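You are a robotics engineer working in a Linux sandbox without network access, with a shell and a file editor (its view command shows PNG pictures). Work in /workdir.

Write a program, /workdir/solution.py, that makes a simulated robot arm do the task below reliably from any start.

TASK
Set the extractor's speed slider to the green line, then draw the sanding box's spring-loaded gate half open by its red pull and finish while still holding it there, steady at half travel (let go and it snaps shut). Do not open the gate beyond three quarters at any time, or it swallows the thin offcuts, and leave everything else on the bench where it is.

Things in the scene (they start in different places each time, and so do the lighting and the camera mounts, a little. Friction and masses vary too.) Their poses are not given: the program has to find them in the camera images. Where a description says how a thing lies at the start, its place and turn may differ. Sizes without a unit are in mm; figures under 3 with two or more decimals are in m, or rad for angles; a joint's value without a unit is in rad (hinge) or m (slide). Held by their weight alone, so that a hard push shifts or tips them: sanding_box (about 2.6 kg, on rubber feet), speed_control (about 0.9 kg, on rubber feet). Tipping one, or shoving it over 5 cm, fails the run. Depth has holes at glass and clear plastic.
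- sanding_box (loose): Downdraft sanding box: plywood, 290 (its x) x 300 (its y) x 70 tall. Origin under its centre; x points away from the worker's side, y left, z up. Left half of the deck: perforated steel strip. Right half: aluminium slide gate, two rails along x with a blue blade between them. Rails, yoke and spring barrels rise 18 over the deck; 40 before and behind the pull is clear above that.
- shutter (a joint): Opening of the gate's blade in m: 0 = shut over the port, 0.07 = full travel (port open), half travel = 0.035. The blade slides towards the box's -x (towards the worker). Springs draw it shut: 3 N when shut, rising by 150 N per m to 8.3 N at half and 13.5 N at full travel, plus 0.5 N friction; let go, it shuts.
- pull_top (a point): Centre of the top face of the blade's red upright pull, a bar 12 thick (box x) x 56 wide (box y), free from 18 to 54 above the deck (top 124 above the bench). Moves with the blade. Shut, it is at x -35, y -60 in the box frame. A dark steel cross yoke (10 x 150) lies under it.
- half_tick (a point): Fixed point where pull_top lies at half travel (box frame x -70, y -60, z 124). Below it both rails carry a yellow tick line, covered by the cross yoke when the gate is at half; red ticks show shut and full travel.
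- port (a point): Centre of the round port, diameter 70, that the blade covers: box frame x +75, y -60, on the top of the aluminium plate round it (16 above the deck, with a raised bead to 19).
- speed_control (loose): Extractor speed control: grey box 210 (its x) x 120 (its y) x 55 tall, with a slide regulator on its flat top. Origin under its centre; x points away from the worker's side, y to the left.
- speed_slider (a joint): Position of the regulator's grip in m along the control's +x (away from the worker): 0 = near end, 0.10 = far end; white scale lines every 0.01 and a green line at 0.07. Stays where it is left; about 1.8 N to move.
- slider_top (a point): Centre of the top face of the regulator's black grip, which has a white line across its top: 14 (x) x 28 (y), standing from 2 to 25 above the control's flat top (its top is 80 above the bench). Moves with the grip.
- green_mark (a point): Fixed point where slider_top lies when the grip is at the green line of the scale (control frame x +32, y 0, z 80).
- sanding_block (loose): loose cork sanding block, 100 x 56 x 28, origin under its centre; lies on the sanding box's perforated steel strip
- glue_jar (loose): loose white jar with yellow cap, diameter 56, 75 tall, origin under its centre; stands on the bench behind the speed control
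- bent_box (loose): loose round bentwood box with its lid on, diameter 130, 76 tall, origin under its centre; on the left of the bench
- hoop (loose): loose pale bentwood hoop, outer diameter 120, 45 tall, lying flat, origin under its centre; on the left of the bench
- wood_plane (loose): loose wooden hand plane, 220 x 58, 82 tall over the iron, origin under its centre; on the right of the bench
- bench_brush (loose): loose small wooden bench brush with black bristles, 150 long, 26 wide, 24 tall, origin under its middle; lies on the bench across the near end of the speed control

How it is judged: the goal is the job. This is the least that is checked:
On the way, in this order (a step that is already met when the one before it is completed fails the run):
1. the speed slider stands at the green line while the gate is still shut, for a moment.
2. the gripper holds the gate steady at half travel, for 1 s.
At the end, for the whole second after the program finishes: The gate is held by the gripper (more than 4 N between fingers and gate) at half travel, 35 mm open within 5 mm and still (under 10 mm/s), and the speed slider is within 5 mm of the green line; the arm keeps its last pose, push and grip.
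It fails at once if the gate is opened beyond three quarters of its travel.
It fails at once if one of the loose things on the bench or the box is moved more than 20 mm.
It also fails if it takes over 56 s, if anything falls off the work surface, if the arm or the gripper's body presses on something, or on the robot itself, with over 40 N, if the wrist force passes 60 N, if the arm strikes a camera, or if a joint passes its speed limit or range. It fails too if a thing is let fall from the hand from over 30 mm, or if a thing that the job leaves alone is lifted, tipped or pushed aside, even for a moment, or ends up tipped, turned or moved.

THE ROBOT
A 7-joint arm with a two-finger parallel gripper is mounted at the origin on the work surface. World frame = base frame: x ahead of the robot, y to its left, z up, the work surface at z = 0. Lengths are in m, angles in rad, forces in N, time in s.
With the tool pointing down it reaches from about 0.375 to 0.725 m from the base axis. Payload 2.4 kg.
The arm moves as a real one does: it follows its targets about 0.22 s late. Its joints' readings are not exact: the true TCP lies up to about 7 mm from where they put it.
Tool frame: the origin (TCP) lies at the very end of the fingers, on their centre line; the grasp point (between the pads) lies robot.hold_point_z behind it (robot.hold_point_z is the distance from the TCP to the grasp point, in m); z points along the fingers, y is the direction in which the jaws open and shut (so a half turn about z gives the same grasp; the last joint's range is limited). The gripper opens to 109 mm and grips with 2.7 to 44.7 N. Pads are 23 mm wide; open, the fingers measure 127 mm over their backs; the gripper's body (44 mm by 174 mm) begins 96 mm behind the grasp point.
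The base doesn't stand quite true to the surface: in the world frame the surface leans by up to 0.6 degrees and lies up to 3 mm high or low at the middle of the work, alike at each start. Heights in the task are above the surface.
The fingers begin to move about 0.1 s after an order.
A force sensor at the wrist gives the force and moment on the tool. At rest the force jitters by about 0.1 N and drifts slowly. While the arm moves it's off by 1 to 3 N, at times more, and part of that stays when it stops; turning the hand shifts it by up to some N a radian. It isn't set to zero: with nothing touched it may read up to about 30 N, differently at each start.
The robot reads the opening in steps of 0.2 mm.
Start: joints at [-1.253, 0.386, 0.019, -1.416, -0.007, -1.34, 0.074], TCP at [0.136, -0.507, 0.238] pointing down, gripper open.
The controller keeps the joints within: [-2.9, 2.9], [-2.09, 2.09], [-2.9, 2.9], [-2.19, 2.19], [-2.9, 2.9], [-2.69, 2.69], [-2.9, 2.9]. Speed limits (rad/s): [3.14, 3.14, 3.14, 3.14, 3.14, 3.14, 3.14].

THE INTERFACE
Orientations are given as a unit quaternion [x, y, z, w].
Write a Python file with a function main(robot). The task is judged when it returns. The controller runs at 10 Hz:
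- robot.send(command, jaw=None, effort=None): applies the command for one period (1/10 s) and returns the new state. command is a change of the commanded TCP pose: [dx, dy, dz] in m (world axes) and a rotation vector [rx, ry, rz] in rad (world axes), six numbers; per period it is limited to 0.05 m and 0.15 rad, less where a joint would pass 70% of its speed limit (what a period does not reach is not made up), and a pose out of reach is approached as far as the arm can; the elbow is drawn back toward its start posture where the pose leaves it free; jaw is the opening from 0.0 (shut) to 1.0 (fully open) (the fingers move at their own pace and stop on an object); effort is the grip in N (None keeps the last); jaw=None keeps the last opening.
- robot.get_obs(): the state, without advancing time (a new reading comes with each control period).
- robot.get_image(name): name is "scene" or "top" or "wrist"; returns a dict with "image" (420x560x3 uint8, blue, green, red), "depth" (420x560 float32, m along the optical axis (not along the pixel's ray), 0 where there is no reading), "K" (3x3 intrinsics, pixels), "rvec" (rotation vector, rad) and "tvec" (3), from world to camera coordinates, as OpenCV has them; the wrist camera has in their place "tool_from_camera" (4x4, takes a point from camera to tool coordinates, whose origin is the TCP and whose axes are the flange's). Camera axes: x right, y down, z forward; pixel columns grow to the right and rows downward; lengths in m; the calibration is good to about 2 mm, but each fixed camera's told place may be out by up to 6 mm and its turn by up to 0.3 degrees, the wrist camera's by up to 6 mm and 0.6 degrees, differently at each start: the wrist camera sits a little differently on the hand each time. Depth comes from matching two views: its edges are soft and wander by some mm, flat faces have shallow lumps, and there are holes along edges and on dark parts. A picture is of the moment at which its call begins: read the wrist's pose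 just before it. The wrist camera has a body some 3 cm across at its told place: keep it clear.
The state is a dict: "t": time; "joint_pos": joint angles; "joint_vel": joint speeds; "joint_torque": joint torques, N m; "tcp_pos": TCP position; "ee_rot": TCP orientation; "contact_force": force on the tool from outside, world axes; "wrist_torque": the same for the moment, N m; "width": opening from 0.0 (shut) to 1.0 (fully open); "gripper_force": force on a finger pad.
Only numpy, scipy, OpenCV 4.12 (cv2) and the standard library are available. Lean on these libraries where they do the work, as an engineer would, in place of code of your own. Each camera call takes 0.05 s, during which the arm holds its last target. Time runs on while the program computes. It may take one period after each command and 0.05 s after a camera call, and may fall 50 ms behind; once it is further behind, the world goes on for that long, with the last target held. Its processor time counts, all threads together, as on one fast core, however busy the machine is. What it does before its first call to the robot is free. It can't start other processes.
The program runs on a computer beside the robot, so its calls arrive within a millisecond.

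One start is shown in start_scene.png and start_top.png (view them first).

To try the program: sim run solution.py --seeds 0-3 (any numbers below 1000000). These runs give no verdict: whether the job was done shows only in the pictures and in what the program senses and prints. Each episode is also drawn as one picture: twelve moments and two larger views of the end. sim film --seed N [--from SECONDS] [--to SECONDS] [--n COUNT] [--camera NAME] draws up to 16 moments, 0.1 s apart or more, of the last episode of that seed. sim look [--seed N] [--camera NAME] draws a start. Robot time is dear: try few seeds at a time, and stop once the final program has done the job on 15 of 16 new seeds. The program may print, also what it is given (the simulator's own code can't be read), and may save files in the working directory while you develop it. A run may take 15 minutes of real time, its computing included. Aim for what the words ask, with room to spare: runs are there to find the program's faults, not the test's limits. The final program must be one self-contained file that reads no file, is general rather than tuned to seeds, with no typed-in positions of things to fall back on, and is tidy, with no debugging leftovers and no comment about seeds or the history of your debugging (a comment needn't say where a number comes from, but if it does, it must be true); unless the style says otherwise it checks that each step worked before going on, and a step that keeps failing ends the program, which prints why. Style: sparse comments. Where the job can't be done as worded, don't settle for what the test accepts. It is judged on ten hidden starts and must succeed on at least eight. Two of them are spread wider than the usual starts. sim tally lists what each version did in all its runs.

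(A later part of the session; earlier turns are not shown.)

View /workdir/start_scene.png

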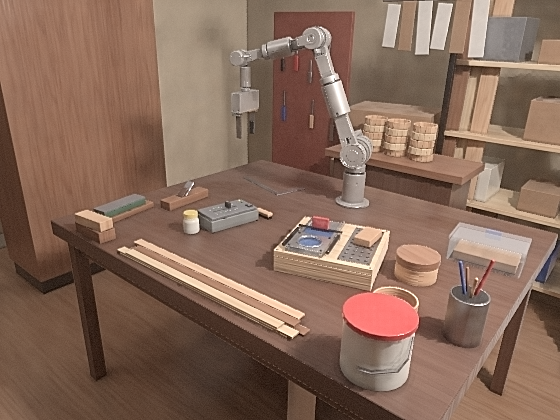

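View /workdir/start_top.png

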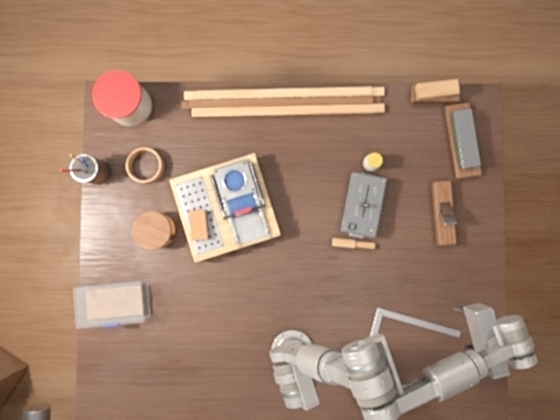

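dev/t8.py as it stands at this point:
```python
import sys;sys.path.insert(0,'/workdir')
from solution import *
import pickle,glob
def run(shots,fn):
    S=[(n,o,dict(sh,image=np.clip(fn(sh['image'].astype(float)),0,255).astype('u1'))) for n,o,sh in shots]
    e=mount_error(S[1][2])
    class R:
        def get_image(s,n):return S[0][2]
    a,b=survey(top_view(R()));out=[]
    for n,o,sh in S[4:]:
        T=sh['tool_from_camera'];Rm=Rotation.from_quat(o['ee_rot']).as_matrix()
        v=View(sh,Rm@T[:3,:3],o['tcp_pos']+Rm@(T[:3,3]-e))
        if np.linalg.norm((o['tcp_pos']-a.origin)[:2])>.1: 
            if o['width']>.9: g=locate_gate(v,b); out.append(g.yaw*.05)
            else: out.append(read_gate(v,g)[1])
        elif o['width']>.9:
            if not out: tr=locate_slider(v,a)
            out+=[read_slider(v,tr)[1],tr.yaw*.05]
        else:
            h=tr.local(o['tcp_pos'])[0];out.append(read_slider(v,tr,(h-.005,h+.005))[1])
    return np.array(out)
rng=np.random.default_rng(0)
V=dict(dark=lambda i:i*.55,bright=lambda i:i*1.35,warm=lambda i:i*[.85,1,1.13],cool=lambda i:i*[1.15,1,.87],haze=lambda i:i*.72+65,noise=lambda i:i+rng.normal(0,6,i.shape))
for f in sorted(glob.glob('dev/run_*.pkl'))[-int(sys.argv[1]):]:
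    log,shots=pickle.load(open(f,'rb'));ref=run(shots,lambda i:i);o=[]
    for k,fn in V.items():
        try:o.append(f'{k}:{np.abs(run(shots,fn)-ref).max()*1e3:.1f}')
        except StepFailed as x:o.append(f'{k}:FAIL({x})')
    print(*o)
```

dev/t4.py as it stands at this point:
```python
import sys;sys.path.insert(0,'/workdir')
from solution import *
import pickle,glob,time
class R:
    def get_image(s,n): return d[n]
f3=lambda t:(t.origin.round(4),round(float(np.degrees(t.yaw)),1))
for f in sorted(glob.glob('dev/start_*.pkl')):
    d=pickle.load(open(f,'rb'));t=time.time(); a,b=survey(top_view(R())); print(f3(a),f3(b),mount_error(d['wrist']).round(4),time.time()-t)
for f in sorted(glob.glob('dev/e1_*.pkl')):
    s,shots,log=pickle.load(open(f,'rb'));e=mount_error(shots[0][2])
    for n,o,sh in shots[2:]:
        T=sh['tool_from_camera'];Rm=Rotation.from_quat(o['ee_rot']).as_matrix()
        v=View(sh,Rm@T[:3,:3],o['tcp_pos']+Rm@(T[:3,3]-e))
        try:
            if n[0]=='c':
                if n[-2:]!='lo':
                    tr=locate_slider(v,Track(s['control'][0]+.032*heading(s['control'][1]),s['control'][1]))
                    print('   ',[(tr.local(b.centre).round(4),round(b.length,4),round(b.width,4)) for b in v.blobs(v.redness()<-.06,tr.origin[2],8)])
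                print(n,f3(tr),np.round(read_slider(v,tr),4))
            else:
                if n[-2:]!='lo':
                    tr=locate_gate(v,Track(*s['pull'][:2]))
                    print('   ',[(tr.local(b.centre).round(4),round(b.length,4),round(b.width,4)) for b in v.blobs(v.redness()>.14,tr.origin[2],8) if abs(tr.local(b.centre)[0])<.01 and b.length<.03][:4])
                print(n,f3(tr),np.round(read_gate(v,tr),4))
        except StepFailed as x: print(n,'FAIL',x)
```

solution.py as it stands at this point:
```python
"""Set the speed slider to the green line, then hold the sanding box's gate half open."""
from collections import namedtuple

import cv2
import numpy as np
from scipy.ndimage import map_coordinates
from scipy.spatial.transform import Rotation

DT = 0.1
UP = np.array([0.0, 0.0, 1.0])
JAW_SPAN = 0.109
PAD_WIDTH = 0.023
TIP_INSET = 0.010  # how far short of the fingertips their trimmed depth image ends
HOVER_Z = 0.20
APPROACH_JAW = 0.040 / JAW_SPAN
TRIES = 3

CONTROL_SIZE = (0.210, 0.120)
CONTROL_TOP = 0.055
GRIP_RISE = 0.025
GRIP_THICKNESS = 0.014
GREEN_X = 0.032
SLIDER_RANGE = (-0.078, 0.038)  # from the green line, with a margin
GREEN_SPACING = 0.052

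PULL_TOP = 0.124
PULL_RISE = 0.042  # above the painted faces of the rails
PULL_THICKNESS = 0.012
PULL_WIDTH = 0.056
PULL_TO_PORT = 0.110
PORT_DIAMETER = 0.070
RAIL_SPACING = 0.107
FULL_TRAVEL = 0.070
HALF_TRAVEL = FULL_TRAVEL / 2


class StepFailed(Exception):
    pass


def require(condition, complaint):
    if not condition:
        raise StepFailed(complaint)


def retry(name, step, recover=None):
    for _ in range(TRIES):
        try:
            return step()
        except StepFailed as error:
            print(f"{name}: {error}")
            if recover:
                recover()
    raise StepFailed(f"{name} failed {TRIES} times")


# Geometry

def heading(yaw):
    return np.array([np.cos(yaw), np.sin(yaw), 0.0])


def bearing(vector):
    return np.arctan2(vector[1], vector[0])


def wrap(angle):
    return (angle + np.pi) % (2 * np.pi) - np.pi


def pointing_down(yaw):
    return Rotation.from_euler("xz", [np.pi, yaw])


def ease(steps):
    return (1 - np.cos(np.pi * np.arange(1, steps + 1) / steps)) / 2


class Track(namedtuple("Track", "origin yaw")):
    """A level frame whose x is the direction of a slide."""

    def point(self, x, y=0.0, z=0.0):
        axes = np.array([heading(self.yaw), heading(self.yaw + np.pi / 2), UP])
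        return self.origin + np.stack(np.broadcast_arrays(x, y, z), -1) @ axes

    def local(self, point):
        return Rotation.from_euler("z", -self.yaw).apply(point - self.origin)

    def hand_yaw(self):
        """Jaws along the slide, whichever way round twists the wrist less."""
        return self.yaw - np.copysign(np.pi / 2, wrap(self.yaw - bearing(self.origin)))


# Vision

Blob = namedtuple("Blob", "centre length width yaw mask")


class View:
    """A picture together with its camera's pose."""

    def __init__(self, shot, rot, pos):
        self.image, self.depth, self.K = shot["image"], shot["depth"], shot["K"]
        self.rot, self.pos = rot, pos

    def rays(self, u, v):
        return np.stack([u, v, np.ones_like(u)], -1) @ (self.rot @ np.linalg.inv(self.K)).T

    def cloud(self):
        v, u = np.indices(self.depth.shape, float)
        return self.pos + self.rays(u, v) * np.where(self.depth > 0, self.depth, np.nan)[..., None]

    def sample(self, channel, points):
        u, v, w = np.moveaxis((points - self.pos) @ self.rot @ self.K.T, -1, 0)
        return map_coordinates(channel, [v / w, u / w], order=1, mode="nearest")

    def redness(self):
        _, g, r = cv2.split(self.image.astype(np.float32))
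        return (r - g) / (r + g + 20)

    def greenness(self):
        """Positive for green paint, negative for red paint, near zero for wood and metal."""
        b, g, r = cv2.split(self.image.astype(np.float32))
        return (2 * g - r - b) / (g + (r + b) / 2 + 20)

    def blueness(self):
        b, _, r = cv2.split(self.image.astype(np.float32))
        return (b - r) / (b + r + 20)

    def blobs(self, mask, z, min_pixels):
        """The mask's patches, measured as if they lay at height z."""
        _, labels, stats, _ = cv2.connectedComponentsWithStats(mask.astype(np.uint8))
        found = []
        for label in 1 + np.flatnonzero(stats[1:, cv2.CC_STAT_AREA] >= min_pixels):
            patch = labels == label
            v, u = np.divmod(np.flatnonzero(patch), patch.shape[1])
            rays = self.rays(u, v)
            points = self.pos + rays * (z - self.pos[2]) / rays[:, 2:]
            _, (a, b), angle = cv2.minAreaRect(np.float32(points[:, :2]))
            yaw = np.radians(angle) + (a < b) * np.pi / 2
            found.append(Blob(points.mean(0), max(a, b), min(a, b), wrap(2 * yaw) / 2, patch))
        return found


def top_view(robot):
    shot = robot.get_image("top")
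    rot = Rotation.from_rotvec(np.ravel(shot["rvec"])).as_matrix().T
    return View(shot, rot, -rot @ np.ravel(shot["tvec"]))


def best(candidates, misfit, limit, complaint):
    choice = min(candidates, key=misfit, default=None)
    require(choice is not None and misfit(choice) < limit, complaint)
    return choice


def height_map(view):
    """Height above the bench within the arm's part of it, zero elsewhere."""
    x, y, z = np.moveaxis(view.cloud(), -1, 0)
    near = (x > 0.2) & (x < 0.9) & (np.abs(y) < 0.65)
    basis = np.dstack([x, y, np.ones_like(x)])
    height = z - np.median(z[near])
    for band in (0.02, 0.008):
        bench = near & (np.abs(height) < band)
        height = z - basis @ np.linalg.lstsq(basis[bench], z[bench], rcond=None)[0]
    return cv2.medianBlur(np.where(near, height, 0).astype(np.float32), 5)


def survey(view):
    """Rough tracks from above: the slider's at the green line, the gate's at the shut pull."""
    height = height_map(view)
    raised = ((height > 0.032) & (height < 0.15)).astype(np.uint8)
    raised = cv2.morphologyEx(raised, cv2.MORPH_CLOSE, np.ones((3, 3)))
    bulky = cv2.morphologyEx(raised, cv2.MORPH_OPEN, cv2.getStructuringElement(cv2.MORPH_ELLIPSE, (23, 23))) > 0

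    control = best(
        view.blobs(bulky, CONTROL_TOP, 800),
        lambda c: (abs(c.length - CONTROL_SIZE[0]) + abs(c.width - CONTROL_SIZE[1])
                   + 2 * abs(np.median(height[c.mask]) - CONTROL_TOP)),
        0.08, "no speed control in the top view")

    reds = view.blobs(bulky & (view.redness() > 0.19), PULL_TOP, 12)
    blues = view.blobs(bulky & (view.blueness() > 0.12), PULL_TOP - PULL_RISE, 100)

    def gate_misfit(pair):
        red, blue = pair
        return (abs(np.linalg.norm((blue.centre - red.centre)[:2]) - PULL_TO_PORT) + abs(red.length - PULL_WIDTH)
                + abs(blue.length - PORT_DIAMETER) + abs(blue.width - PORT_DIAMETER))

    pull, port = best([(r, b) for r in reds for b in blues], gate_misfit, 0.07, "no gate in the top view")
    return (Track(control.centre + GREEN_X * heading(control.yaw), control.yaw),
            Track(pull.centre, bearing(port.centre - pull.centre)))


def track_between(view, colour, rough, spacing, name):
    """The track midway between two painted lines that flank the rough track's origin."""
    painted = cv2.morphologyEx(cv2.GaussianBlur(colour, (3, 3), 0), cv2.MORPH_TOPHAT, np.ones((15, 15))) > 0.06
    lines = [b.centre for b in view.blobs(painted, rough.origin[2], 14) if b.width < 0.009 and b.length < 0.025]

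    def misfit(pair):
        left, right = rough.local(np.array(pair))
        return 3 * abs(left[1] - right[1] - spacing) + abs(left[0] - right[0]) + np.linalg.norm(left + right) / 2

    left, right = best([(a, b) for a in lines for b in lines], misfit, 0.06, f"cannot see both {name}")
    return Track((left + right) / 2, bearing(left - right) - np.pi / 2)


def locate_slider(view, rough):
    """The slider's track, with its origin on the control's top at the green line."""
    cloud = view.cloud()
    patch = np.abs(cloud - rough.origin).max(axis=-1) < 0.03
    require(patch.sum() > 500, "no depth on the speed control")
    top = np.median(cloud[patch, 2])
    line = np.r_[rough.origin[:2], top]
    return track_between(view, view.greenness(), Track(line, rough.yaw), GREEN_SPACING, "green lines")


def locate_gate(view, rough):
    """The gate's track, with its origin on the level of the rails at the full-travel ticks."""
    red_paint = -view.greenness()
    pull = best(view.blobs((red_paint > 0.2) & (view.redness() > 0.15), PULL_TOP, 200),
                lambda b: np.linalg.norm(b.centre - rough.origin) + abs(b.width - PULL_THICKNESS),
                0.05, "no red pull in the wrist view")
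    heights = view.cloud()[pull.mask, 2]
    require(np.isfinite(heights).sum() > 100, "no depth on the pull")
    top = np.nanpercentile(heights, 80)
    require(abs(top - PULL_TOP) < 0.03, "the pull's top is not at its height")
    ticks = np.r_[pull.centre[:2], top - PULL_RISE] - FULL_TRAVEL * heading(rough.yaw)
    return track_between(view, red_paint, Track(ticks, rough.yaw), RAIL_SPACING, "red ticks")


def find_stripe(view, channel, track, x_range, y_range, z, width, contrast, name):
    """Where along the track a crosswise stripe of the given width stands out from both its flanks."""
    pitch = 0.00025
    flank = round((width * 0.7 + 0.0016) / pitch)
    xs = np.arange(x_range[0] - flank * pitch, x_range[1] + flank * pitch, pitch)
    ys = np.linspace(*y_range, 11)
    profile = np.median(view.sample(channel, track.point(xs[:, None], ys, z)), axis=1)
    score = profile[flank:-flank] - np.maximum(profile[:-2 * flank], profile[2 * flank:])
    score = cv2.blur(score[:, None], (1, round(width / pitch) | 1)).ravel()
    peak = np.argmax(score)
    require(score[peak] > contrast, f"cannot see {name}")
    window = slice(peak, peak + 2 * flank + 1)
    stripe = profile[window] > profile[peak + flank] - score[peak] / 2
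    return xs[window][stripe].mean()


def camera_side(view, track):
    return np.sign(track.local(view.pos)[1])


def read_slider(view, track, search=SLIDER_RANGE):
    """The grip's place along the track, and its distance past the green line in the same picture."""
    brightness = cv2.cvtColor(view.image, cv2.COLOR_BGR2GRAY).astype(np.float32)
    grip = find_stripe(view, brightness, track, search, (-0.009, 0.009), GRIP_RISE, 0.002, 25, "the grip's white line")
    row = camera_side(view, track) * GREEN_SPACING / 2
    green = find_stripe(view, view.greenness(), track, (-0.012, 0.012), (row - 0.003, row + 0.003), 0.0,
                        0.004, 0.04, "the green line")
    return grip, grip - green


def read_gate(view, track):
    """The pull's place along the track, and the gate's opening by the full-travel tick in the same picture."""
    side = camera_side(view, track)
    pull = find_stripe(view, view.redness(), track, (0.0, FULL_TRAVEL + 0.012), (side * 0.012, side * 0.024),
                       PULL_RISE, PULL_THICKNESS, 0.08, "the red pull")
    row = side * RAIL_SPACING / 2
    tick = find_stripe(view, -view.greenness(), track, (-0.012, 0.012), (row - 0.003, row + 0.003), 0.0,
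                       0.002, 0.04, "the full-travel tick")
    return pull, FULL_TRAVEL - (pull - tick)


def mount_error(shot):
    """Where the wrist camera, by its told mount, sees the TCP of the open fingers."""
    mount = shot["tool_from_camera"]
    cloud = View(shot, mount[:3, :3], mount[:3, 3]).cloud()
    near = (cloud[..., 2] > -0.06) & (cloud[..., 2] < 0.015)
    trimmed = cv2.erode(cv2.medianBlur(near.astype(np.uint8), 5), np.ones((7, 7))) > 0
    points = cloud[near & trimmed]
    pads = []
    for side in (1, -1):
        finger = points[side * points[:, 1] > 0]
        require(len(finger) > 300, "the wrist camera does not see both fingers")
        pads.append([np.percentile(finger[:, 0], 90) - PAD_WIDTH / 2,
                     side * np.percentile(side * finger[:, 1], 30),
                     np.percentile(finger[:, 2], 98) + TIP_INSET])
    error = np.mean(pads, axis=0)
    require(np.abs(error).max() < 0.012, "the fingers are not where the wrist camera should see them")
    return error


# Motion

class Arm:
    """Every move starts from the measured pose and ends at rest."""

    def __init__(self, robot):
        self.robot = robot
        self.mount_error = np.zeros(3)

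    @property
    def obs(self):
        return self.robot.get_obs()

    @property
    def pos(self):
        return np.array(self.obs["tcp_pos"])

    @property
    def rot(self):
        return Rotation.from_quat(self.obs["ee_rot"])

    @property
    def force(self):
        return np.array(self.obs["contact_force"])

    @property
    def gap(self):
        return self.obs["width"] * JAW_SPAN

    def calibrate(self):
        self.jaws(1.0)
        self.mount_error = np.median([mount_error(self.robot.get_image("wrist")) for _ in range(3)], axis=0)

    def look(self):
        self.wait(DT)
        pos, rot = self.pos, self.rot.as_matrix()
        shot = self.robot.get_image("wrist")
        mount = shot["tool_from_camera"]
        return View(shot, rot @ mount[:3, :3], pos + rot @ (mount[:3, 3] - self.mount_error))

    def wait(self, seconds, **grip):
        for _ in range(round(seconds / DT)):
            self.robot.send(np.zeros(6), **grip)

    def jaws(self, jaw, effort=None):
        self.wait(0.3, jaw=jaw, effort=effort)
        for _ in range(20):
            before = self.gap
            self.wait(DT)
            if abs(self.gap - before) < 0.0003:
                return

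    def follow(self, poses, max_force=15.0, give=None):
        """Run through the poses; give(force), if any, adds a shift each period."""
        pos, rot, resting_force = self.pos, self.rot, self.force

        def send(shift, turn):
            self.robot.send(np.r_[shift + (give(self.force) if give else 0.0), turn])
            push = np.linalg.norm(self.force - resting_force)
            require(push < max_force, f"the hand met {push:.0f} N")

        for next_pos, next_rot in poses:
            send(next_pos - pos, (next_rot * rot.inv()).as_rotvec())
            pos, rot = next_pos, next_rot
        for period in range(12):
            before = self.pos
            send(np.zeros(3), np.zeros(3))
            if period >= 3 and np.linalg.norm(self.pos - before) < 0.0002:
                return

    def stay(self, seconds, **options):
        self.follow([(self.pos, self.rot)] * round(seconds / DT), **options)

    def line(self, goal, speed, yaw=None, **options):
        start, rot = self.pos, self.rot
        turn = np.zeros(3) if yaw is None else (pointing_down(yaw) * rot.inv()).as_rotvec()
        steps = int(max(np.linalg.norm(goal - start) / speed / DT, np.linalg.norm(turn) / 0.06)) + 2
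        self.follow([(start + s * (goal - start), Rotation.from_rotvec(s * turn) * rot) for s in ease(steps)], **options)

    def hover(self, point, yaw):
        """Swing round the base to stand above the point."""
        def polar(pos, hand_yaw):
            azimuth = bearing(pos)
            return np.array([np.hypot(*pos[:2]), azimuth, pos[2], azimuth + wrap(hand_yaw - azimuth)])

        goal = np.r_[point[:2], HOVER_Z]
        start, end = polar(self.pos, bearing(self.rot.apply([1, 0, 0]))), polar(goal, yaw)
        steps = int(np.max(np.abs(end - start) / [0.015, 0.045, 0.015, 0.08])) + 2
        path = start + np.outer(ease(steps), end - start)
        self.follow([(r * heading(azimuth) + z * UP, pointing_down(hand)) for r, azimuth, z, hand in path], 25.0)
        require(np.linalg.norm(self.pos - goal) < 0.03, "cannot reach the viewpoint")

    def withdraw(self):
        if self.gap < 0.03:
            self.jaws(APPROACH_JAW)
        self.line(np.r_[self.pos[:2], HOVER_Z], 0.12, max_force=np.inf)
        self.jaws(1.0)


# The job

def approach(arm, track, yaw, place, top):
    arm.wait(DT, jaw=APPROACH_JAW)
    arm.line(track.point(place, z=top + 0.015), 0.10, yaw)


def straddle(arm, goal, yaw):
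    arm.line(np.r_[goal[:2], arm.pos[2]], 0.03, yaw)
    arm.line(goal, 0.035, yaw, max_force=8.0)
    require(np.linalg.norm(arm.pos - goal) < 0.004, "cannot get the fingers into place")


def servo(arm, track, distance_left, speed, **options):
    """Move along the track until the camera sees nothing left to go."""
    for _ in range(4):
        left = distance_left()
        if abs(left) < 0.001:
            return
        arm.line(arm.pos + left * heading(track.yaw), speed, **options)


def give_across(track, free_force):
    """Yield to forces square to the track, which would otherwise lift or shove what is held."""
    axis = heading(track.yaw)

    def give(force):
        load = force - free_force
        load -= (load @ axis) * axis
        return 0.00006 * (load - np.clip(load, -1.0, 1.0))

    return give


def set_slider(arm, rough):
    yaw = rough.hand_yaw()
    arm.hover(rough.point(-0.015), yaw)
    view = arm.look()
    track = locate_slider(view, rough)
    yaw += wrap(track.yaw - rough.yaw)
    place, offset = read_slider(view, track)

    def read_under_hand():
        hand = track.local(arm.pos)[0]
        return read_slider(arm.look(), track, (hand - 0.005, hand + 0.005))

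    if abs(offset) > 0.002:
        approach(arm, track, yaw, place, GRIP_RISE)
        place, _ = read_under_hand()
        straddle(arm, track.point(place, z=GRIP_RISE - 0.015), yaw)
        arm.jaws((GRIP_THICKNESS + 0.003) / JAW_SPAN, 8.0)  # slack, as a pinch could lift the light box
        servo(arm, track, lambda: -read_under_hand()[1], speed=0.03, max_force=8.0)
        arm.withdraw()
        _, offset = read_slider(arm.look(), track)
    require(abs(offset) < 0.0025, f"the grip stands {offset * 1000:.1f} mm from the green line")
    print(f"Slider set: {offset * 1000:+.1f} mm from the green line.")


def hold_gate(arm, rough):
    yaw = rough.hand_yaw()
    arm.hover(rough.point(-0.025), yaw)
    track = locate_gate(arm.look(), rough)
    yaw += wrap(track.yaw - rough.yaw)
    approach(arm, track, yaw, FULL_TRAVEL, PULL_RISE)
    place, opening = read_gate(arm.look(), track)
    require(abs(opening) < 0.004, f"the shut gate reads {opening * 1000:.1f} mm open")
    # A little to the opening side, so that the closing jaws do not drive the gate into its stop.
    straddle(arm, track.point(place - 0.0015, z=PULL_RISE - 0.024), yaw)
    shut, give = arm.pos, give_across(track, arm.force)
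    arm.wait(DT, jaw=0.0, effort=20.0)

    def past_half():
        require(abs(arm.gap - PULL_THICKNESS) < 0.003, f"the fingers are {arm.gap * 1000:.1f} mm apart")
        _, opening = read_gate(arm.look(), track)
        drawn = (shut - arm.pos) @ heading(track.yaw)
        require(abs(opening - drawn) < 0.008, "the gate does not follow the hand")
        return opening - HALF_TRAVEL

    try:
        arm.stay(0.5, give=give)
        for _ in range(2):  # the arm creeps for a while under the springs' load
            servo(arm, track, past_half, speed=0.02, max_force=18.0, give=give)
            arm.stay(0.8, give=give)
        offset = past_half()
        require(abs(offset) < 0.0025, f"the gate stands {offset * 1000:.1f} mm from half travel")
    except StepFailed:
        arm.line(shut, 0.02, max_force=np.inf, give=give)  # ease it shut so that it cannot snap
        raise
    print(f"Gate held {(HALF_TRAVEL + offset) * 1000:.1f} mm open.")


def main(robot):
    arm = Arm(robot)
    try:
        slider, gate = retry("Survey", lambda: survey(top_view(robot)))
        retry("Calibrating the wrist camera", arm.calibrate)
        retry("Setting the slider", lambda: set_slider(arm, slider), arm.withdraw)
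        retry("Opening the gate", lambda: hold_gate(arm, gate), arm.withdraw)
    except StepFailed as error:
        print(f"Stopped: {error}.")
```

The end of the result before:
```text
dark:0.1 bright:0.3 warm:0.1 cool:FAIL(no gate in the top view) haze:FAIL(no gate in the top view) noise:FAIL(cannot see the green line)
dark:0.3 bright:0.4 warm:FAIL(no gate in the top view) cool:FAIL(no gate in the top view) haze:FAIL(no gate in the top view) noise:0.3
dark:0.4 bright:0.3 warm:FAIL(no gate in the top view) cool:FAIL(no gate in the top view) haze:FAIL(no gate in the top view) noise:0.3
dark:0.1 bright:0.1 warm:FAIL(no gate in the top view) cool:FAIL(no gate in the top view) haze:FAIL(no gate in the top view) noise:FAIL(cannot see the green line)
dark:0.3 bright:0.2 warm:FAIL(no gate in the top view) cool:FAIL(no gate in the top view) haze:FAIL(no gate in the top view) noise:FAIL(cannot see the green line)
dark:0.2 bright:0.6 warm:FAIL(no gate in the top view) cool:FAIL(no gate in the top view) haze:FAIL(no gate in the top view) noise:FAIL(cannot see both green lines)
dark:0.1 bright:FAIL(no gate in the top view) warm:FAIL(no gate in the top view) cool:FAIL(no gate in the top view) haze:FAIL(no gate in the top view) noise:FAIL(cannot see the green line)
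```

```bash
cd /workdir; python3 - <<'E'
s=open('solution.py').read()
def rep(a,b):
    global s
    assert s.count(a)==1,a
    s=s.replace(a,b)
rep('''    reds = view.blobs(bulky & (view.redness() > 0.19), PULL_TOP, 12)
    blues = view.blobs(bulky & (view.blueness() > 0.12), PULL_TOP - PULL_RISE, 100)
''','''    def patches(colour, z, min_pixels):
        """Patches at several thresholds, as the light varies; their shapes decide among them."""
        return [b for level in (0.03, 0.07, 0.12, 0.18, 0.25) for b in view.blobs(bulky & (colour > level), z, min_pixels)]

    reds = patches(np.minimum(view.redness(), -view.greenness()), PULL_TOP, 15)
    blues = patches(view.blueness(), PULL_TOP - PULL_RISE, 100)
''')
rep('''        return (abs(np.linalg.norm((blue.centre - red.centre)[:2]) - PULL_TO_PORT) + abs(red.length - PULL_WIDTH)
                + abs(blue.length - PORT_DIAMETER) + abs(blue.width - PORT_DIAMETER))
''','''        span = (blue.centre - red.centre)[:2]
        return (abs(np.linalg.norm(span) - PULL_TO_PORT) + abs(span @ heading(red.yaw)[:2]) / 2
                + abs(red.length - PULL_WIDTH) + abs(red.width - PULL_THICKNESS)
                + abs(blue.length - PORT_DIAMETER) + abs(blue.width - PORT_DIAMETER))
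''')
rep('''    painted = cv2.morphologyEx(cv2.GaussianBlur(colour, (3, 3), 0), cv2.MORPH_TOPHAT, np.ones((15, 15))) > 0.06
    lines = [b.centre for b in view.blobs(painted, rough.origin[2], 14) if b.width < 0.009 and b.length < 0.025]
''','''    smooth = cv2.GaussianBlur(colour, (5, 5), 0)
    background = cv2.medianBlur(np.uint8(np.clip(128 + 250 * smooth, 0, 255)), 21) / 250 - 128 / 250
    lines = [b.centre for b in view.blobs(smooth - background > 0.05, rough.origin[2], 14)
             if b.width < 0.009 and b.length < 0.025 and np.linalg.norm(b.centre - rough.origin) < spacing / 2 + 0.04]
''')
rep('''(red_paint > 0.2) & (view.redness() > 0.15)''','''np.minimum(red_paint, view.redness()) > 0.14''')
open('solution.py','w').write(s)
E
python3 dev/t8.py 11; python3 dev/t4.py | grep -E '^(\(|pull|contr)'
```

```text
dark:0.1 bright:0.2 warm:0.1 cool:0.1 haze:0.1 noise:0.2
dark:FAIL(cannot see the grip's white line) bright:0.3 warm:0.3 cool:0.3 haze:0.3 noise:0.2
dark:0.1 bright:0.1 warm:0.1 cool:0.1 haze:0.4 noise:0.3
dark:0.1 bright:0.3 warm:0.3 cool:0.1 haze:0.3 noise:0.3
dark:0.1 bright:0.3 warm:0.2 cool:0.1 haze:0.3 noise:0.3
dark:0.1 bright:0.4 warm:0.2 cool:0.3 haze:0.2 noise:0.3
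dark:0.1 bright:0.1 warm:0.1 cool:0.1 haze:0.1 noise:0.3
dark:0.1 bright:0.3 warm:0.1 cool:0.3 haze:0.3 noise:0.3
dark:0.1 bright:0.3 warm:0.3 cool:0.3 haze:0.4 noise:0.3
dark:0.4 bright:0.5 warm:0.3 cool:0.2 haze:0.3 noise:0.4
dark:0.1 bright:0.3 warm:0.1 cool:0.1 haze:0.3 noise:0.2
(array([0.5423, 0.2276, 0.055 ]), 1.0) (array([ 0.468 , -0.2272,  0.124 ]), 21.3) [-0.0041 -0.0043 -0.0002] 0.08931541442871094
(array([ 0.5936, -0.1665,  0.055 ]), -2.5) (array([0.4651, 0.1483, 0.124 ]), 13.8) [-0.0047  0.0019 -0.0018] 0.08335161209106445
(array([0.5178, 0.091 , 0.055 ]), 20.4) (array([ 0.5156, -0.377 ,  0.124 ]), 10.8) [-0.0056  0.0006 -0.    ] 0.07640719413757324
(array([0.6077, 0.1984, 0.055 ]), -6.6) (array([ 0.4518, -0.2184,  0.124 ]), 13.8) [-0.0007  0.0001 -0.0032] 0.07698750495910645
(array([0.6223, 0.1697, 0.055 ]), -28.2) (array([ 0.4342, -0.33  ,  0.124 ]), -0.1) [0.0031 0.0015 0.001 ] 0.07793807983398438
(array([ 0.5252, -0.2431,  0.055 ]), -19.4) (array([0.5071, 0.1359, 0.124 ]), 9.5) [-0.0003  0.0002  0.0028] 0.07710814476013184
controlhi (array([0.514 , 0.0901, 0.0621]), 19.5) [-0.0452 -0.0452]
controlmid (array([0.5144, 0.0898, 0.0618]), 19.4) [-0.0454 -0.0454]
controllo (array([0.5144, 0.0898, 0.0618]), 19.4) [-0.0451 -0.0452]
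pullhi (array([ 0.4432, -0.3934,  0.0881]), 12.5) [0.0699 0.0001]
pullmid (array([ 0.4432, -0.3934,  0.088 ]), 12.6) [0.0699 0.0001]
pulllo (array([ 0.4432, -0.3934,  0.088 ]), 12.6) [ 0.07 -0.  ]
controlhi (array([0.614 , 0.2057, 0.0647]), -6.6) [-0.0327 -0.0326]
controlmid (array([0.6146, 0.2059, 0.0644]), -6.6) [-0.0327 -0.0326]
controllo (array([0.6146, 0.2059, 0.0644]), -6.6) [-0.0325 -0.0326]
pullhi (array([ 0.3887, -0.2312,  0.0894]), 15.5) [0.0691 0.0009]
pullmid (array([ 0.3885, -0.2314,  0.0892]), 15.4) [0.0691 0.0009]
pulllo (array([ 0.3885, -0.2314,  0.0892]), 15.4) [0.0689 0.0009]
controlhi (array([ 0.5381, -0.2454,  0.0613]), -18.1) [-0.047  -0.0471]
controlmid (array([ 0.5379, -0.2456,  0.0611]), -18.1) [-0.0472 -0.0472]
controllo (array([ 0.5379, -0.2456,  0.0611]), -18.1) [-0.0472 -0.0471]
pullhi (array([0.4456, 0.1265, 0.0887]), 10.0) [0.0698 0.0001]
pullmid (array([0.4458, 0.1266, 0.0887]), 10.0) [0.0698 0.0002]
pulllo (array([0.4458, 0.1266, 0.0887]), 10.0) [0.0698 0.0004]
```

```bash
cd /workdir; python3 - <<'E'
s=open('solution.py').read()
def rep(a,b):
    global s
    assert s.count(a)==1,a
    s=s.replace(a,b)
rep('0.002, 25, "the grip','0.002, 12, "the grip')
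rep('''        return [b for level in (0.03, 0.07, 0.12, 0.18, 0.25) for b in view.blobs(bulky & (colour > level), z, min_pixels)]
''','''        levels = (0.03, 0.07, 0.12, 0.18, 0.25)
        return [b for level in levels for b in view.blobs(bulky & (colour > level), z, min_pixels)]
''')
rep('''    smooth = cv2.GaussianBlur(colour, (5, 5), 0)
    background = cv2.medianBlur(np.uint8(np.clip(128 + 250 * smooth, 0, 255)), 21) / 250 - 128 / 250
    lines = [b.centre for b in view.blobs(smooth - background > 0.05, rough.origin[2], 14)
''','''    shade = np.uint8(np.clip(128 + 250 * cv2.GaussianBlur(colour, (5, 5), 0), 0, 255))
    painted = cv2.subtract(shade, cv2.medianBlur(shade, 21)) > 12
    lines = [b.centre for b in view.blobs(painted, rough.origin[2], 14)
''')
rep('''    """Where along the track a crosswise stripe of the given width stands out from both its flanks."""''','''    """Where along the track a crosswise stripe stands out from both its flanks."""''')
open('solution.py','w').write(s)
E
python3 dev/t8.py 11; awk 'length>120' solution.py; sim run solution.py --seeds 100-105
```

```text
dark:0.1 bright:0.2 warm:0.1 cool:0.1 haze:0.3 noise:0.1
dark:0.1 bright:0.1 warm:0.1 cool:0.3 haze:0.1 noise:0.2
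dark:0.2 bright:0.3 warm:0.3 cool:0.2 haze:0.3 noise:0.3
dark:0.3 bright:0.1 warm:0.3 cool:0.3 haze:0.3 noise:0.1
dark:0.1 bright:0.1 warm:0.1 cool:0.1 haze:0.3 noise:0.3
dark:0.1 bright:0.3 warm:0.3 cool:0.3 haze:0.3 noise:0.3
dark:0.1 bright:0.1 warm:0.1 cool:0.2 haze:0.1 noise:0.3
dark:0.1 bright:0.3 warm:0.2 cool:0.3 haze:0.3 noise:0.1
dark:0.1 bright:0.1 warm:0.3 cool:0.3 haze:0.3 noise:0.4
dark:0.4 bright:0.5 warm:0.1 cool:0.1 haze:0.2 noise:0.3
dark:0.1 bright:0.3 warm:0.1 cool:0.1 haze:0.3 noise:0.2
        self.follow([(start + s * (goal - start), Rotation.from_rotvec(s * turn) * rot) for s in ease(steps)], **options)
seed 100: ran (32.75 s, 0.1 s of it while the program computed)
  peaks (forces smoothed over 0.04 s; joint_speed as a share of its limit): {'wrist_N': 9.24, 'joint_speed': 0.28}
  printed:
    Slider set: +0.3 mm from the green line.
    Gate held 35.0 mm open.
seed 101: ran (34.37 s, 0.12 s of it while the program computed)
  peaks (forces smoothed over 0.04 s; joint_speed as a share of its limit): {'wrist_N': 8.72, 'joint_speed': 0.27}
  printed:
    Slider set: -0.1 mm from the green line.
    Gate held 34.9 mm open.
seed 102: ran (30.95 s)
  peaks (forces smoothed over 0.04 s; joint_speed as a share of its limit): {'wrist_N': 8.95, 'joint_speed': 0.31}
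  printed:
    Slider set: +0.0 mm from the green line.
    Gate held 34.9 mm open.
seed 103: ran (35.67 s, 0.12 s of it while the program computed)
  peaks (forces smoothed over 0.04 s; joint_speed as a share of its limit): {'wrist_N': 8.79, 'joint_speed': 0.27}
  printed:
    Slider set: +0.1 mm from the green line.
    Gate held 34.9 mm open.
seed 104: ran (33.75 s)
  peaks (forces smoothed over 0.04 s; joint_speed as a share of its limit): {'wrist_N': 9.22, 'joint_speed': 0.35}
  printed:
    Slider set: +0.0 mm from the green line.
    Gate held 35.0 mm open.
seed 105: ran (33.05 s)
  peaks (forces smoothed over 0.04 s; joint_speed as a share of its limit): {'wrist_N': 9.16, 'joint_speed': 0.33}
  printed:
    Slider set: +0.0 mm from the green line.
    Gate held 35.0 mm open.
seed 100 drawn, picture: /workdir/pics/film_30_100.png
seed 101 drawn, picture: /workdir/pics/film_30_101.png
seed 102 drawn, picture: /workdir/pics/film_30_102.png
seed 103 drawn, picture: /workdir/pics/film_30_103.png
seed 104 drawn, picture: /workdir/pics/film_30_104.png
seed 105 drawn, picture: /workdir/pics/film_30_105.png
6 run
```

```bash
cd /workdir; sim run solution.py --seeds 106-110 | grep -v drawn; sim run solution.py --seeds 111-115 | grep -v drawn
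python3 - <<'E'
import cv2,glob,numpy as np
fs=[glob.glob(f'pics/film_*_{s}.png')[0] for s in range(100,116)]
im=[cv2.resize(cv2.imread(f)[675:],None,fx=.7,fy=.7,interpolation=cv2.INTER_AREA) for f in fs]
for k in(0,1): cv2.imwrite(f'dev/end{k}.png',np.vstack([np.hstack(im[8*k+i:8*k+i+2]) for i in(0,2,4,6)]))
E
```

View /workdir/dev/end0.png

View /workdir/dev/end1.png

```text
seed 106: ran (35.02 s, 0.07 s of it while the program computed)
  peaks (forces smoothed over 0.04 s; joint_speed as a share of its limit): {'wrist_N': 8.74, 'joint_speed': 0.25}
  printed:
    Slider set: +0.1 mm from the green line.
    Gate held 34.7 mm open.
seed 107: ran (33.2 s, 0.1 s of it while the program computed)
  peaks (forces smoothed over 0.04 s; joint_speed as a share of its limit): {'wrist_N': 9.28, 'joint_speed': 0.31}
  printed:
    Slider set: -1.0 mm from the green line.
    Gate held 35.0 mm open.
seed 108: ran (33.36 s, 0.16 s of it while the program computed)
  peaks (forces smoothed over 0.04 s; joint_speed as a share of its limit): {'wrist_N': 9.03, 'joint_speed': 0.31}
  printed:
    Slider set: -0.5 mm from the green line.
    Gate held 35.1 mm open.
seed 109: ran (35.83 s, 0.08 s of it while the program computed)
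  peaks (forces smoothed over 0.04 s; joint_speed as a share of its limit): {'wrist_N': 8.77, 'joint_speed': 0.27}
  printed:
    Slider set: +0.1 mm from the green line.
    Gate held 35.0 mm open.
seed 110: ran (31.85 s)
  peaks (forces smoothed over 0.04 s; joint_speed as a share of its limit): {'wrist_N': 8.68, 'joint_speed': 0.2}
  printed:
    Slider set: -0.1 mm from the green line.
    Gate held 34.7 mm open.
5 run
seed 111: ran (32.32 s, 0.07 s of it while the program computed)
  peaks (forces smoothed over 0.04 s; joint_speed as a share of its limit): {'wrist_N': 8.95, 'joint_speed': 0.17}
  printed:
    Slider set: +0.0 mm from the green line.
    Gate held 34.9 mm open.
seed 112: ran (34.83 s, 0.18 s of it while the program computed)
  peaks (forces smoothed over 0.04 s; joint_speed as a share of its limit): {'wrist_N': 9.06, 'joint_speed': 0.31}
  printed:
    Slider set: +0.0 mm from the green line.
    Gate held 35.0 mm open.
seed 113: ran (33.68 s, 0.13 s of it while the program computed)
  peaks (forces smoothed over 0.04 s; joint_speed as a share of its limit): {'wrist_N': 8.96, 'joint_speed': 0.3}
  printed:
    Slider set: +0.1 mm from the green line.
    Gate held 34.9 mm open.
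seed 114: ran (32.55 s, 0.1 s of it while the program computed)
  peaks (forces smoothed over 0.04 s; joint_speed as a share of its limit): {'wrist_N': 8.75, 'joint_speed': 0.25}
  printed:
    Slider set: +0.3 mm from the green line.
    Gate held 34.5 mm open.
seed 115: ran (34.65 s)
  peaks (forces smoothed over 0.04 s; joint_speed as a share of its limit): {'wrist_N': 8.82, 'joint_speed': 0.25}
  printed:
    Slider set: -0.1 mm from the green line.
    Gate held 34.5 mm open.
5 run
```

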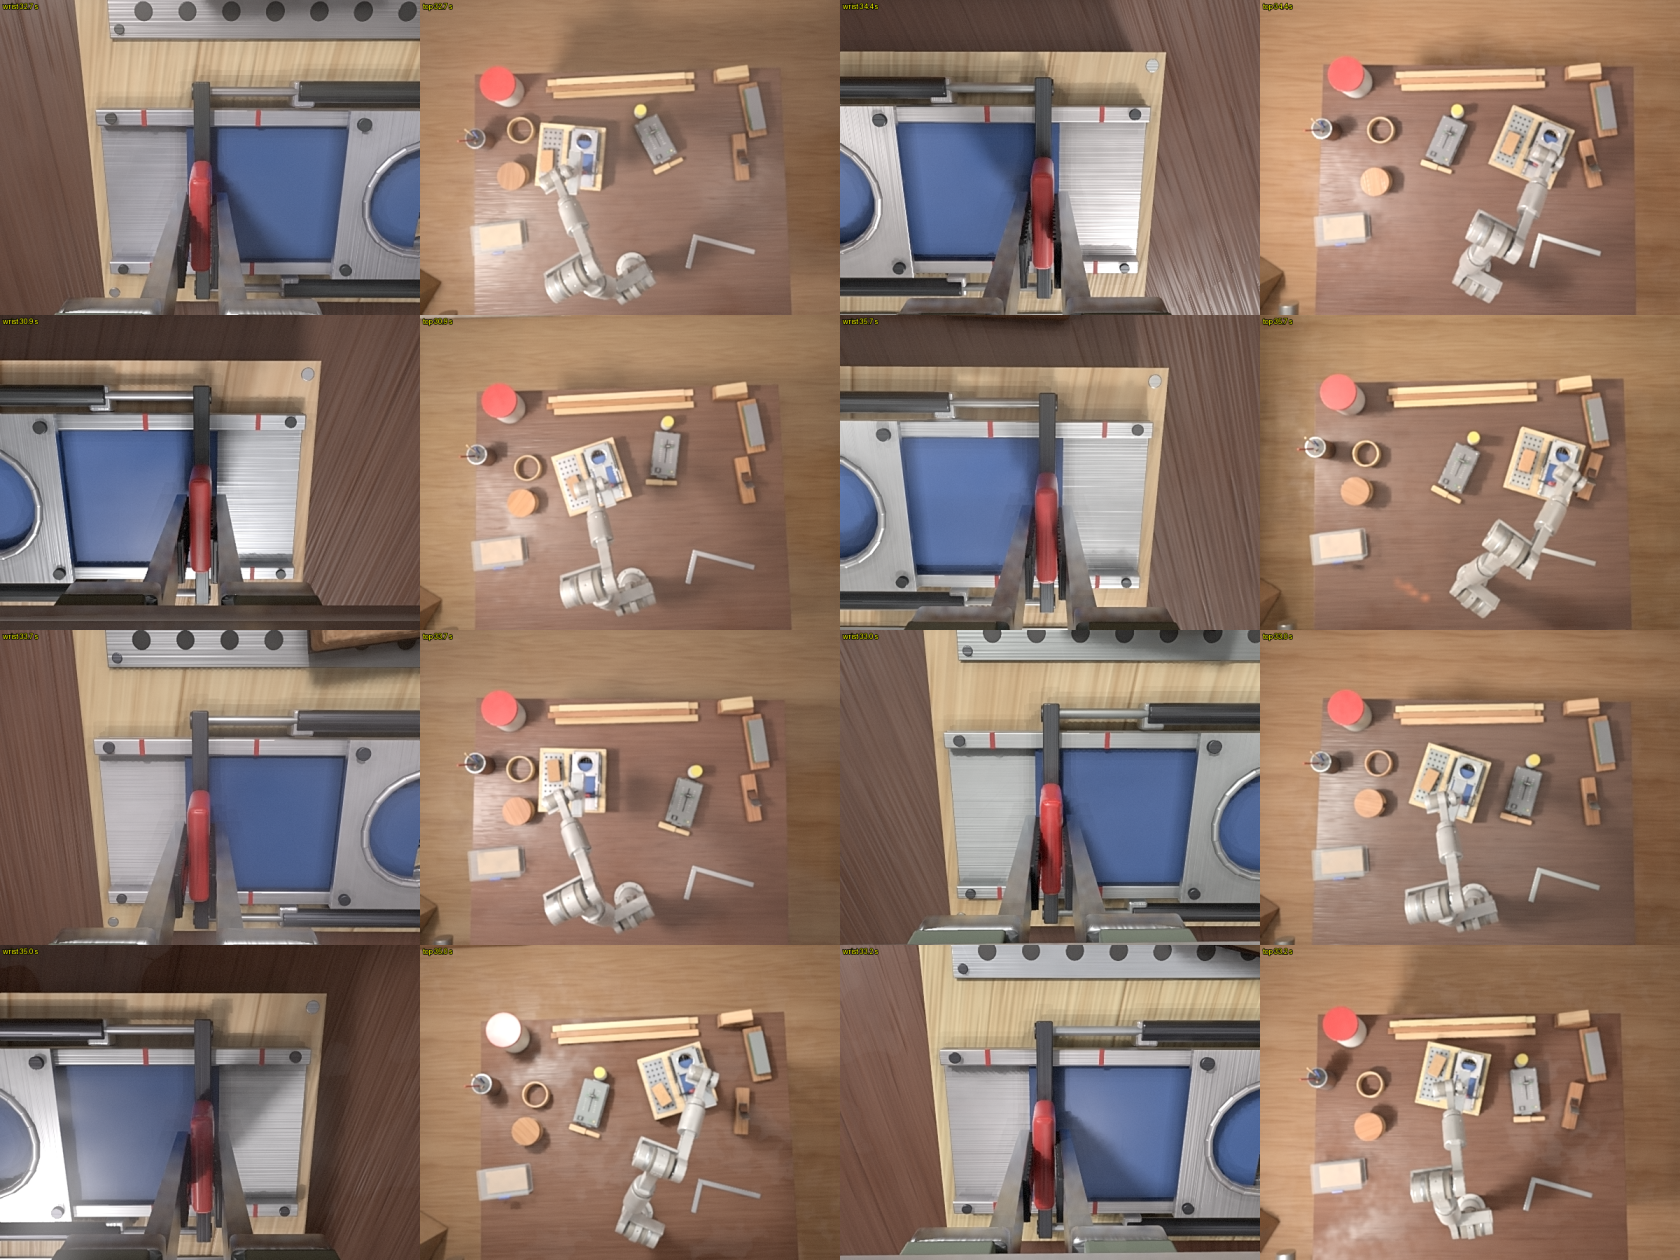

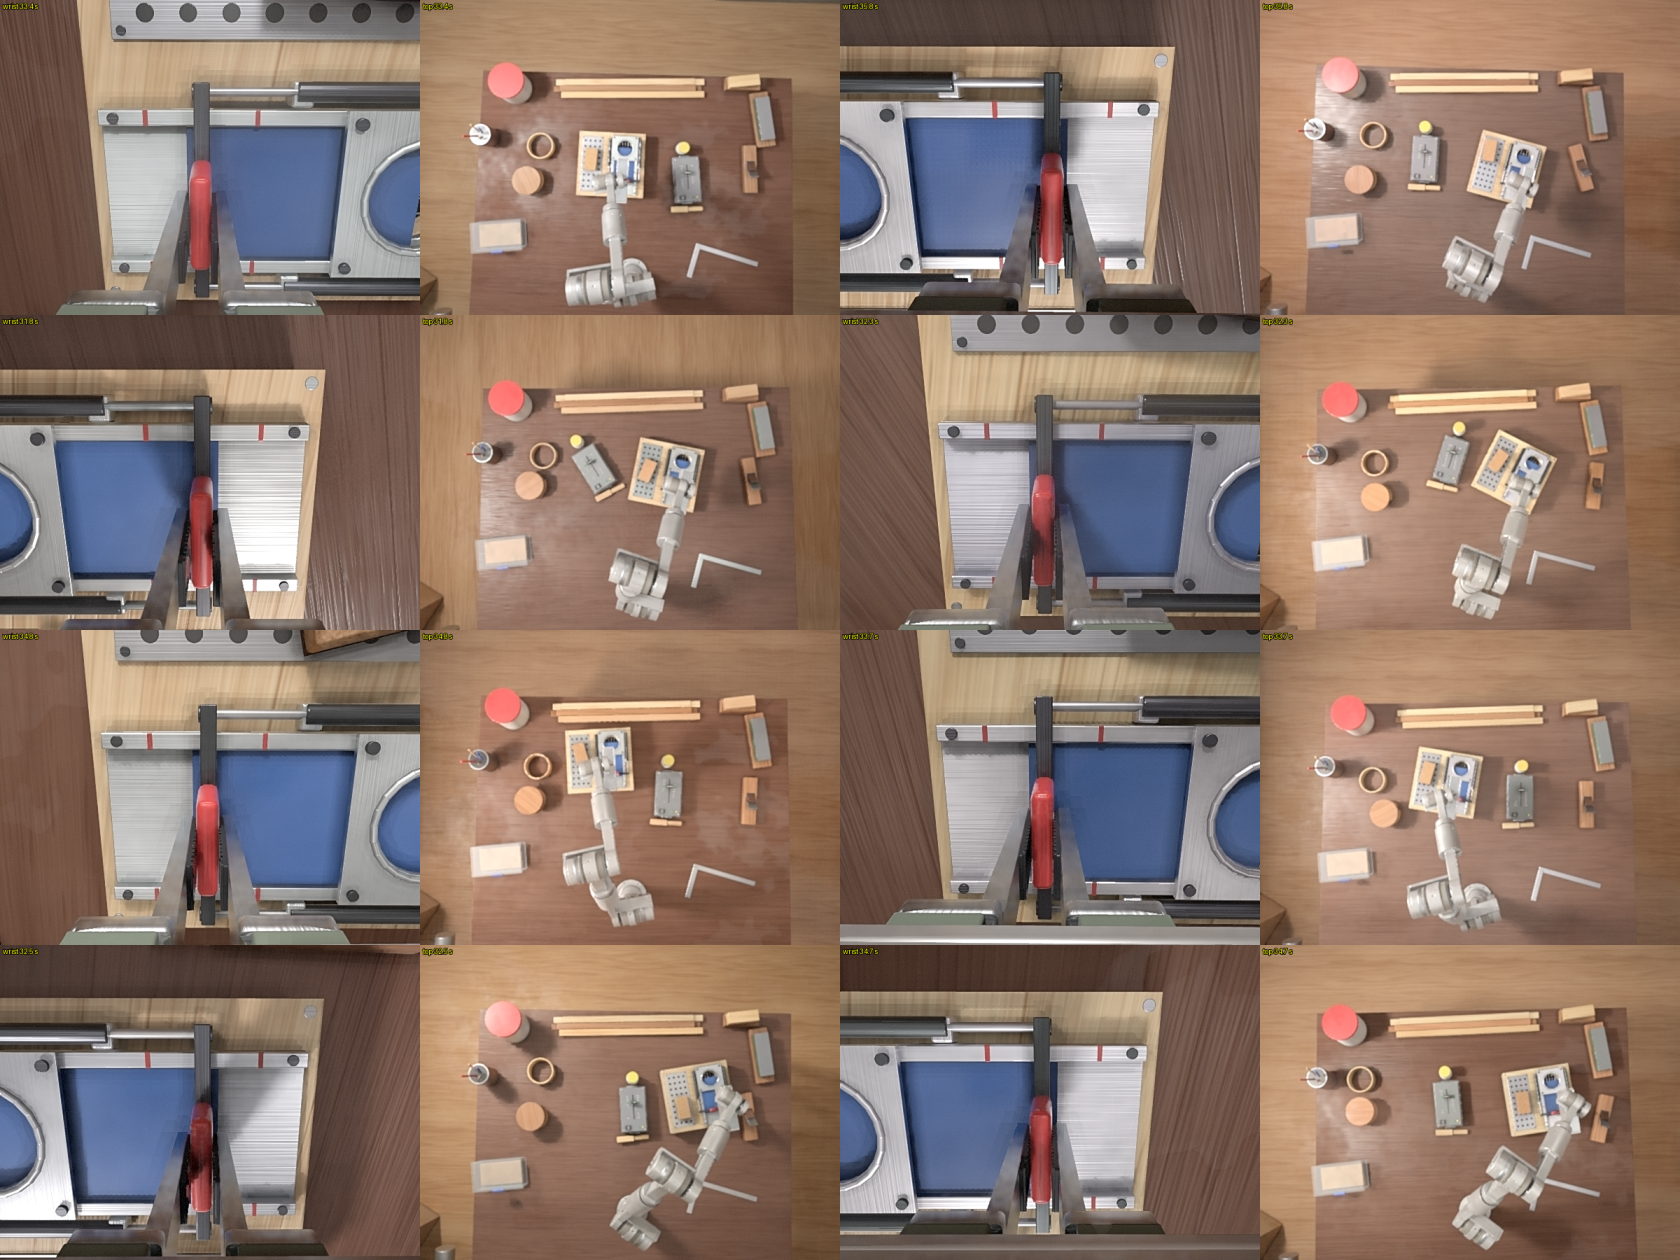

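```bash
cd /workdir; for n in $(grep -oP '^(def |class )?\K[A-Za-z_]+(?=( =|\())' solution.py | sort -u); do [ $(grep -cw $n solution.py) -lt 2 ] && echo unused $n; done; grep -n '#' solution.py; sed -n '/^# The job/,$p' solution.py; sim tally
```

```text
unused main
13:TIP_INSET = 0.010  # how far short of the fingertips their trimmed depth image ends
23:SLIDER_RANGE = (-0.078, 0.038)  # from the green line, with a margin
27:PULL_RISE = 0.042  # above the painted faces of the rails
57:# Geometry
94:# Vision
301:# Motion
400:# The job
450:        arm.jaws((GRIP_THICKNESS + 0.003) / JAW_SPAN, 8.0)  # slack, as a pinch could lift the light box
466:    # A little to the opening side, so that the closing jaws do not drive the gate into its stop.
480:        for _ in range(2):  # the arm creeps for a while under the springs' load
486:        arm.line(shut, 0.02, max_force=np.inf, give=give)  # ease it shut so that it cannot snap
# The job

def approach(arm, track, yaw, place, top):
    arm.wait(DT, jaw=APPROACH_JAW)
    arm.line(track.point(place, z=top + 0.015), 0.10, yaw)


def straddle(arm, goal, yaw):
    arm.line(np.r_[goal[:2], arm.pos[2]], 0.03, yaw)
    arm.line(goal, 0.035, yaw, max_force=8.0)
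    require(np.linalg.norm(arm.pos - goal) < 0.004, "cannot get the fingers into place")


def servo(arm, track, distance_left, speed, **options):
    """Move along the track until the camera sees nothing left to go."""
    for _ in range(4):
        left = distance_left()
        if abs(left) < 0.001:
            return
        arm.line(arm.pos + left * heading(track.yaw), speed, **options)


def give_across(track, free_force):
    """Yield to forces square to the track, which would otherwise lift or shove what is held."""
    axis = heading(track.yaw)

    def give(force):
        load = force - free_force
        load -= (load @ axis) * axis
        return 0.00006 * (load - np.clip(load, -1.0, 1.0))

    return give


def set_slider(arm, rough):
    yaw = rough.hand_yaw()
    arm.hover(rough.point(-0.015), yaw)
    view = arm.look()
    track = locate_slider(view, rough)
    yaw += wrap(track.yaw - rough.yaw)
    place, offset = read_slider(view, track)

    def read_under_hand():
        hand = track.local(arm.pos)[0]
        return read_slider(arm.look(), track, (hand - 0.005, hand + 0.005))

    if abs(offset) > 0.002:
        approach(arm, track, yaw, place, GRIP_RISE)
        place, _ = read_under_hand()
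        straddle(arm, track.point(place, z=GRIP_RISE - 0.015), yaw)
        arm.jaws((GRIP_THICKNESS + 0.003) / JAW_SPAN, 8.0)  # slack, as a pinch could lift the light box
        servo(arm, track, lambda: -read_under_hand()[1], speed=0.03, max_force=8.0)
        arm.withdraw()
        _, offset = read_slider(arm.look(), track)
    require(abs(offset) < 0.0025, f"the grip stands {offset * 1000:.1f} mm from the green line")
    print(f"Slider set: {offset * 1000:+.1f} mm from the green line.")


def hold_gate(arm, rough):
    yaw = rough.hand_yaw()
    arm.hover(rough.point(-0.025), yaw)
    track = locate_gate(arm.look(), rough)
    yaw += wrap(track.yaw - rough.yaw)
    approach(arm, track, yaw, FULL_TRAVEL, PULL_RISE)
    place, opening = read_gate(arm.look(), track)
    require(abs(opening) < 0.004, f"the shut gate reads {opening * 1000:.1f} mm open")
    # A little to the opening side, so that the closing jaws do not drive the gate into its stop.
    straddle(arm, track.point(place - 0.0015, z=PULL_RISE - 0.024), yaw)
    shut, give = arm.pos, give_across(track, arm.force)
    arm.wait(DT, jaw=0.0, effort=20.0)

    def past_half():
        require(abs(arm.gap - PULL_THICKNESS) < 0.003, f"the fingers are {arm.gap * 1000:.1f} mm apart")
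        _, opening = read_gate(arm.look(), track)
        drawn = (shut - arm.pos) @ heading(track.yaw)
        require(abs(opening - drawn) < 0.008, "the gate does not follow the hand")
        return opening - HALF_TRAVEL

    try:
        arm.stay(0.5, give=give)
        for _ in range(2):  # the arm creeps for a while under the springs' load
            servo(arm, track, past_half, speed=0.02, max_force=18.0, give=give)
            arm.stay(0.8, give=give)
        offset = past_half()
        require(abs(offset) < 0.0025, f"the gate stands {offset * 1000:.1f} mm from half travel")
    except StepFailed:
        arm.line(shut, 0.02, max_force=np.inf, give=give)  # ease it shut so that it cannot snap
        raise
    print(f"Gate held {(HALF_TRAVEL + offset) * 1000:.1f} mm open.")


def main(robot):
    arm = Arm(robot)
    try:
        slider, gate = retry("Survey", lambda: survey(top_view(robot)))
        retry("Calibrating the wrist camera", arm.calibrate)
        retry("Setting the slider", lambda: set_slider(arm, slider), arm.withdraw)
        retry("Opening the gate", lambda: hold_gate(arm, gate), arm.withdraw)
    except StepFailed as error:
        print(f"Stopped: {error}.")
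version 1, dev/cap.py: 6 runs, on seeds 0-5; peak wrist force 0 N, highest fall 0 mm, largest shift of a thing to be left alone 0 mm
version 2, dev/e1.py: 3 runs, on seeds 2-4; peak wrist force 1 N, highest fall 0 mm, largest shift of a thing to be left alone 0 mm
version 3, dev/spy.py: 3 runs, on seeds 0-2; peak wrist force 12 N, highest fall 0 mm, largest shift of a thing to be left alone 0 mm
version 4, dev/spy.py: 4 runs, on seeds 0-3; peak wrist force 13 N, highest fall 0 mm, largest shift of a thing to be left alone 0 mm
version 5, dev/spy.py: 4 runs, on seeds 1-4; peak wrist force 1 N, highest fall 0 mm, largest shift of a thing to be left alone 0 mm
version 6, dev/spy.py: 4 runs, on seeds 1-4; peak wrist force 9 N, highest fall 0 mm, largest shift of a thing to be left alone 0 mm
version 7, solution.py as it stands: 16 runs, on seeds 100-115; peak wrist force 9 N, highest fall 0 mm, largest shift of a thing to be left alone 0 mm
```

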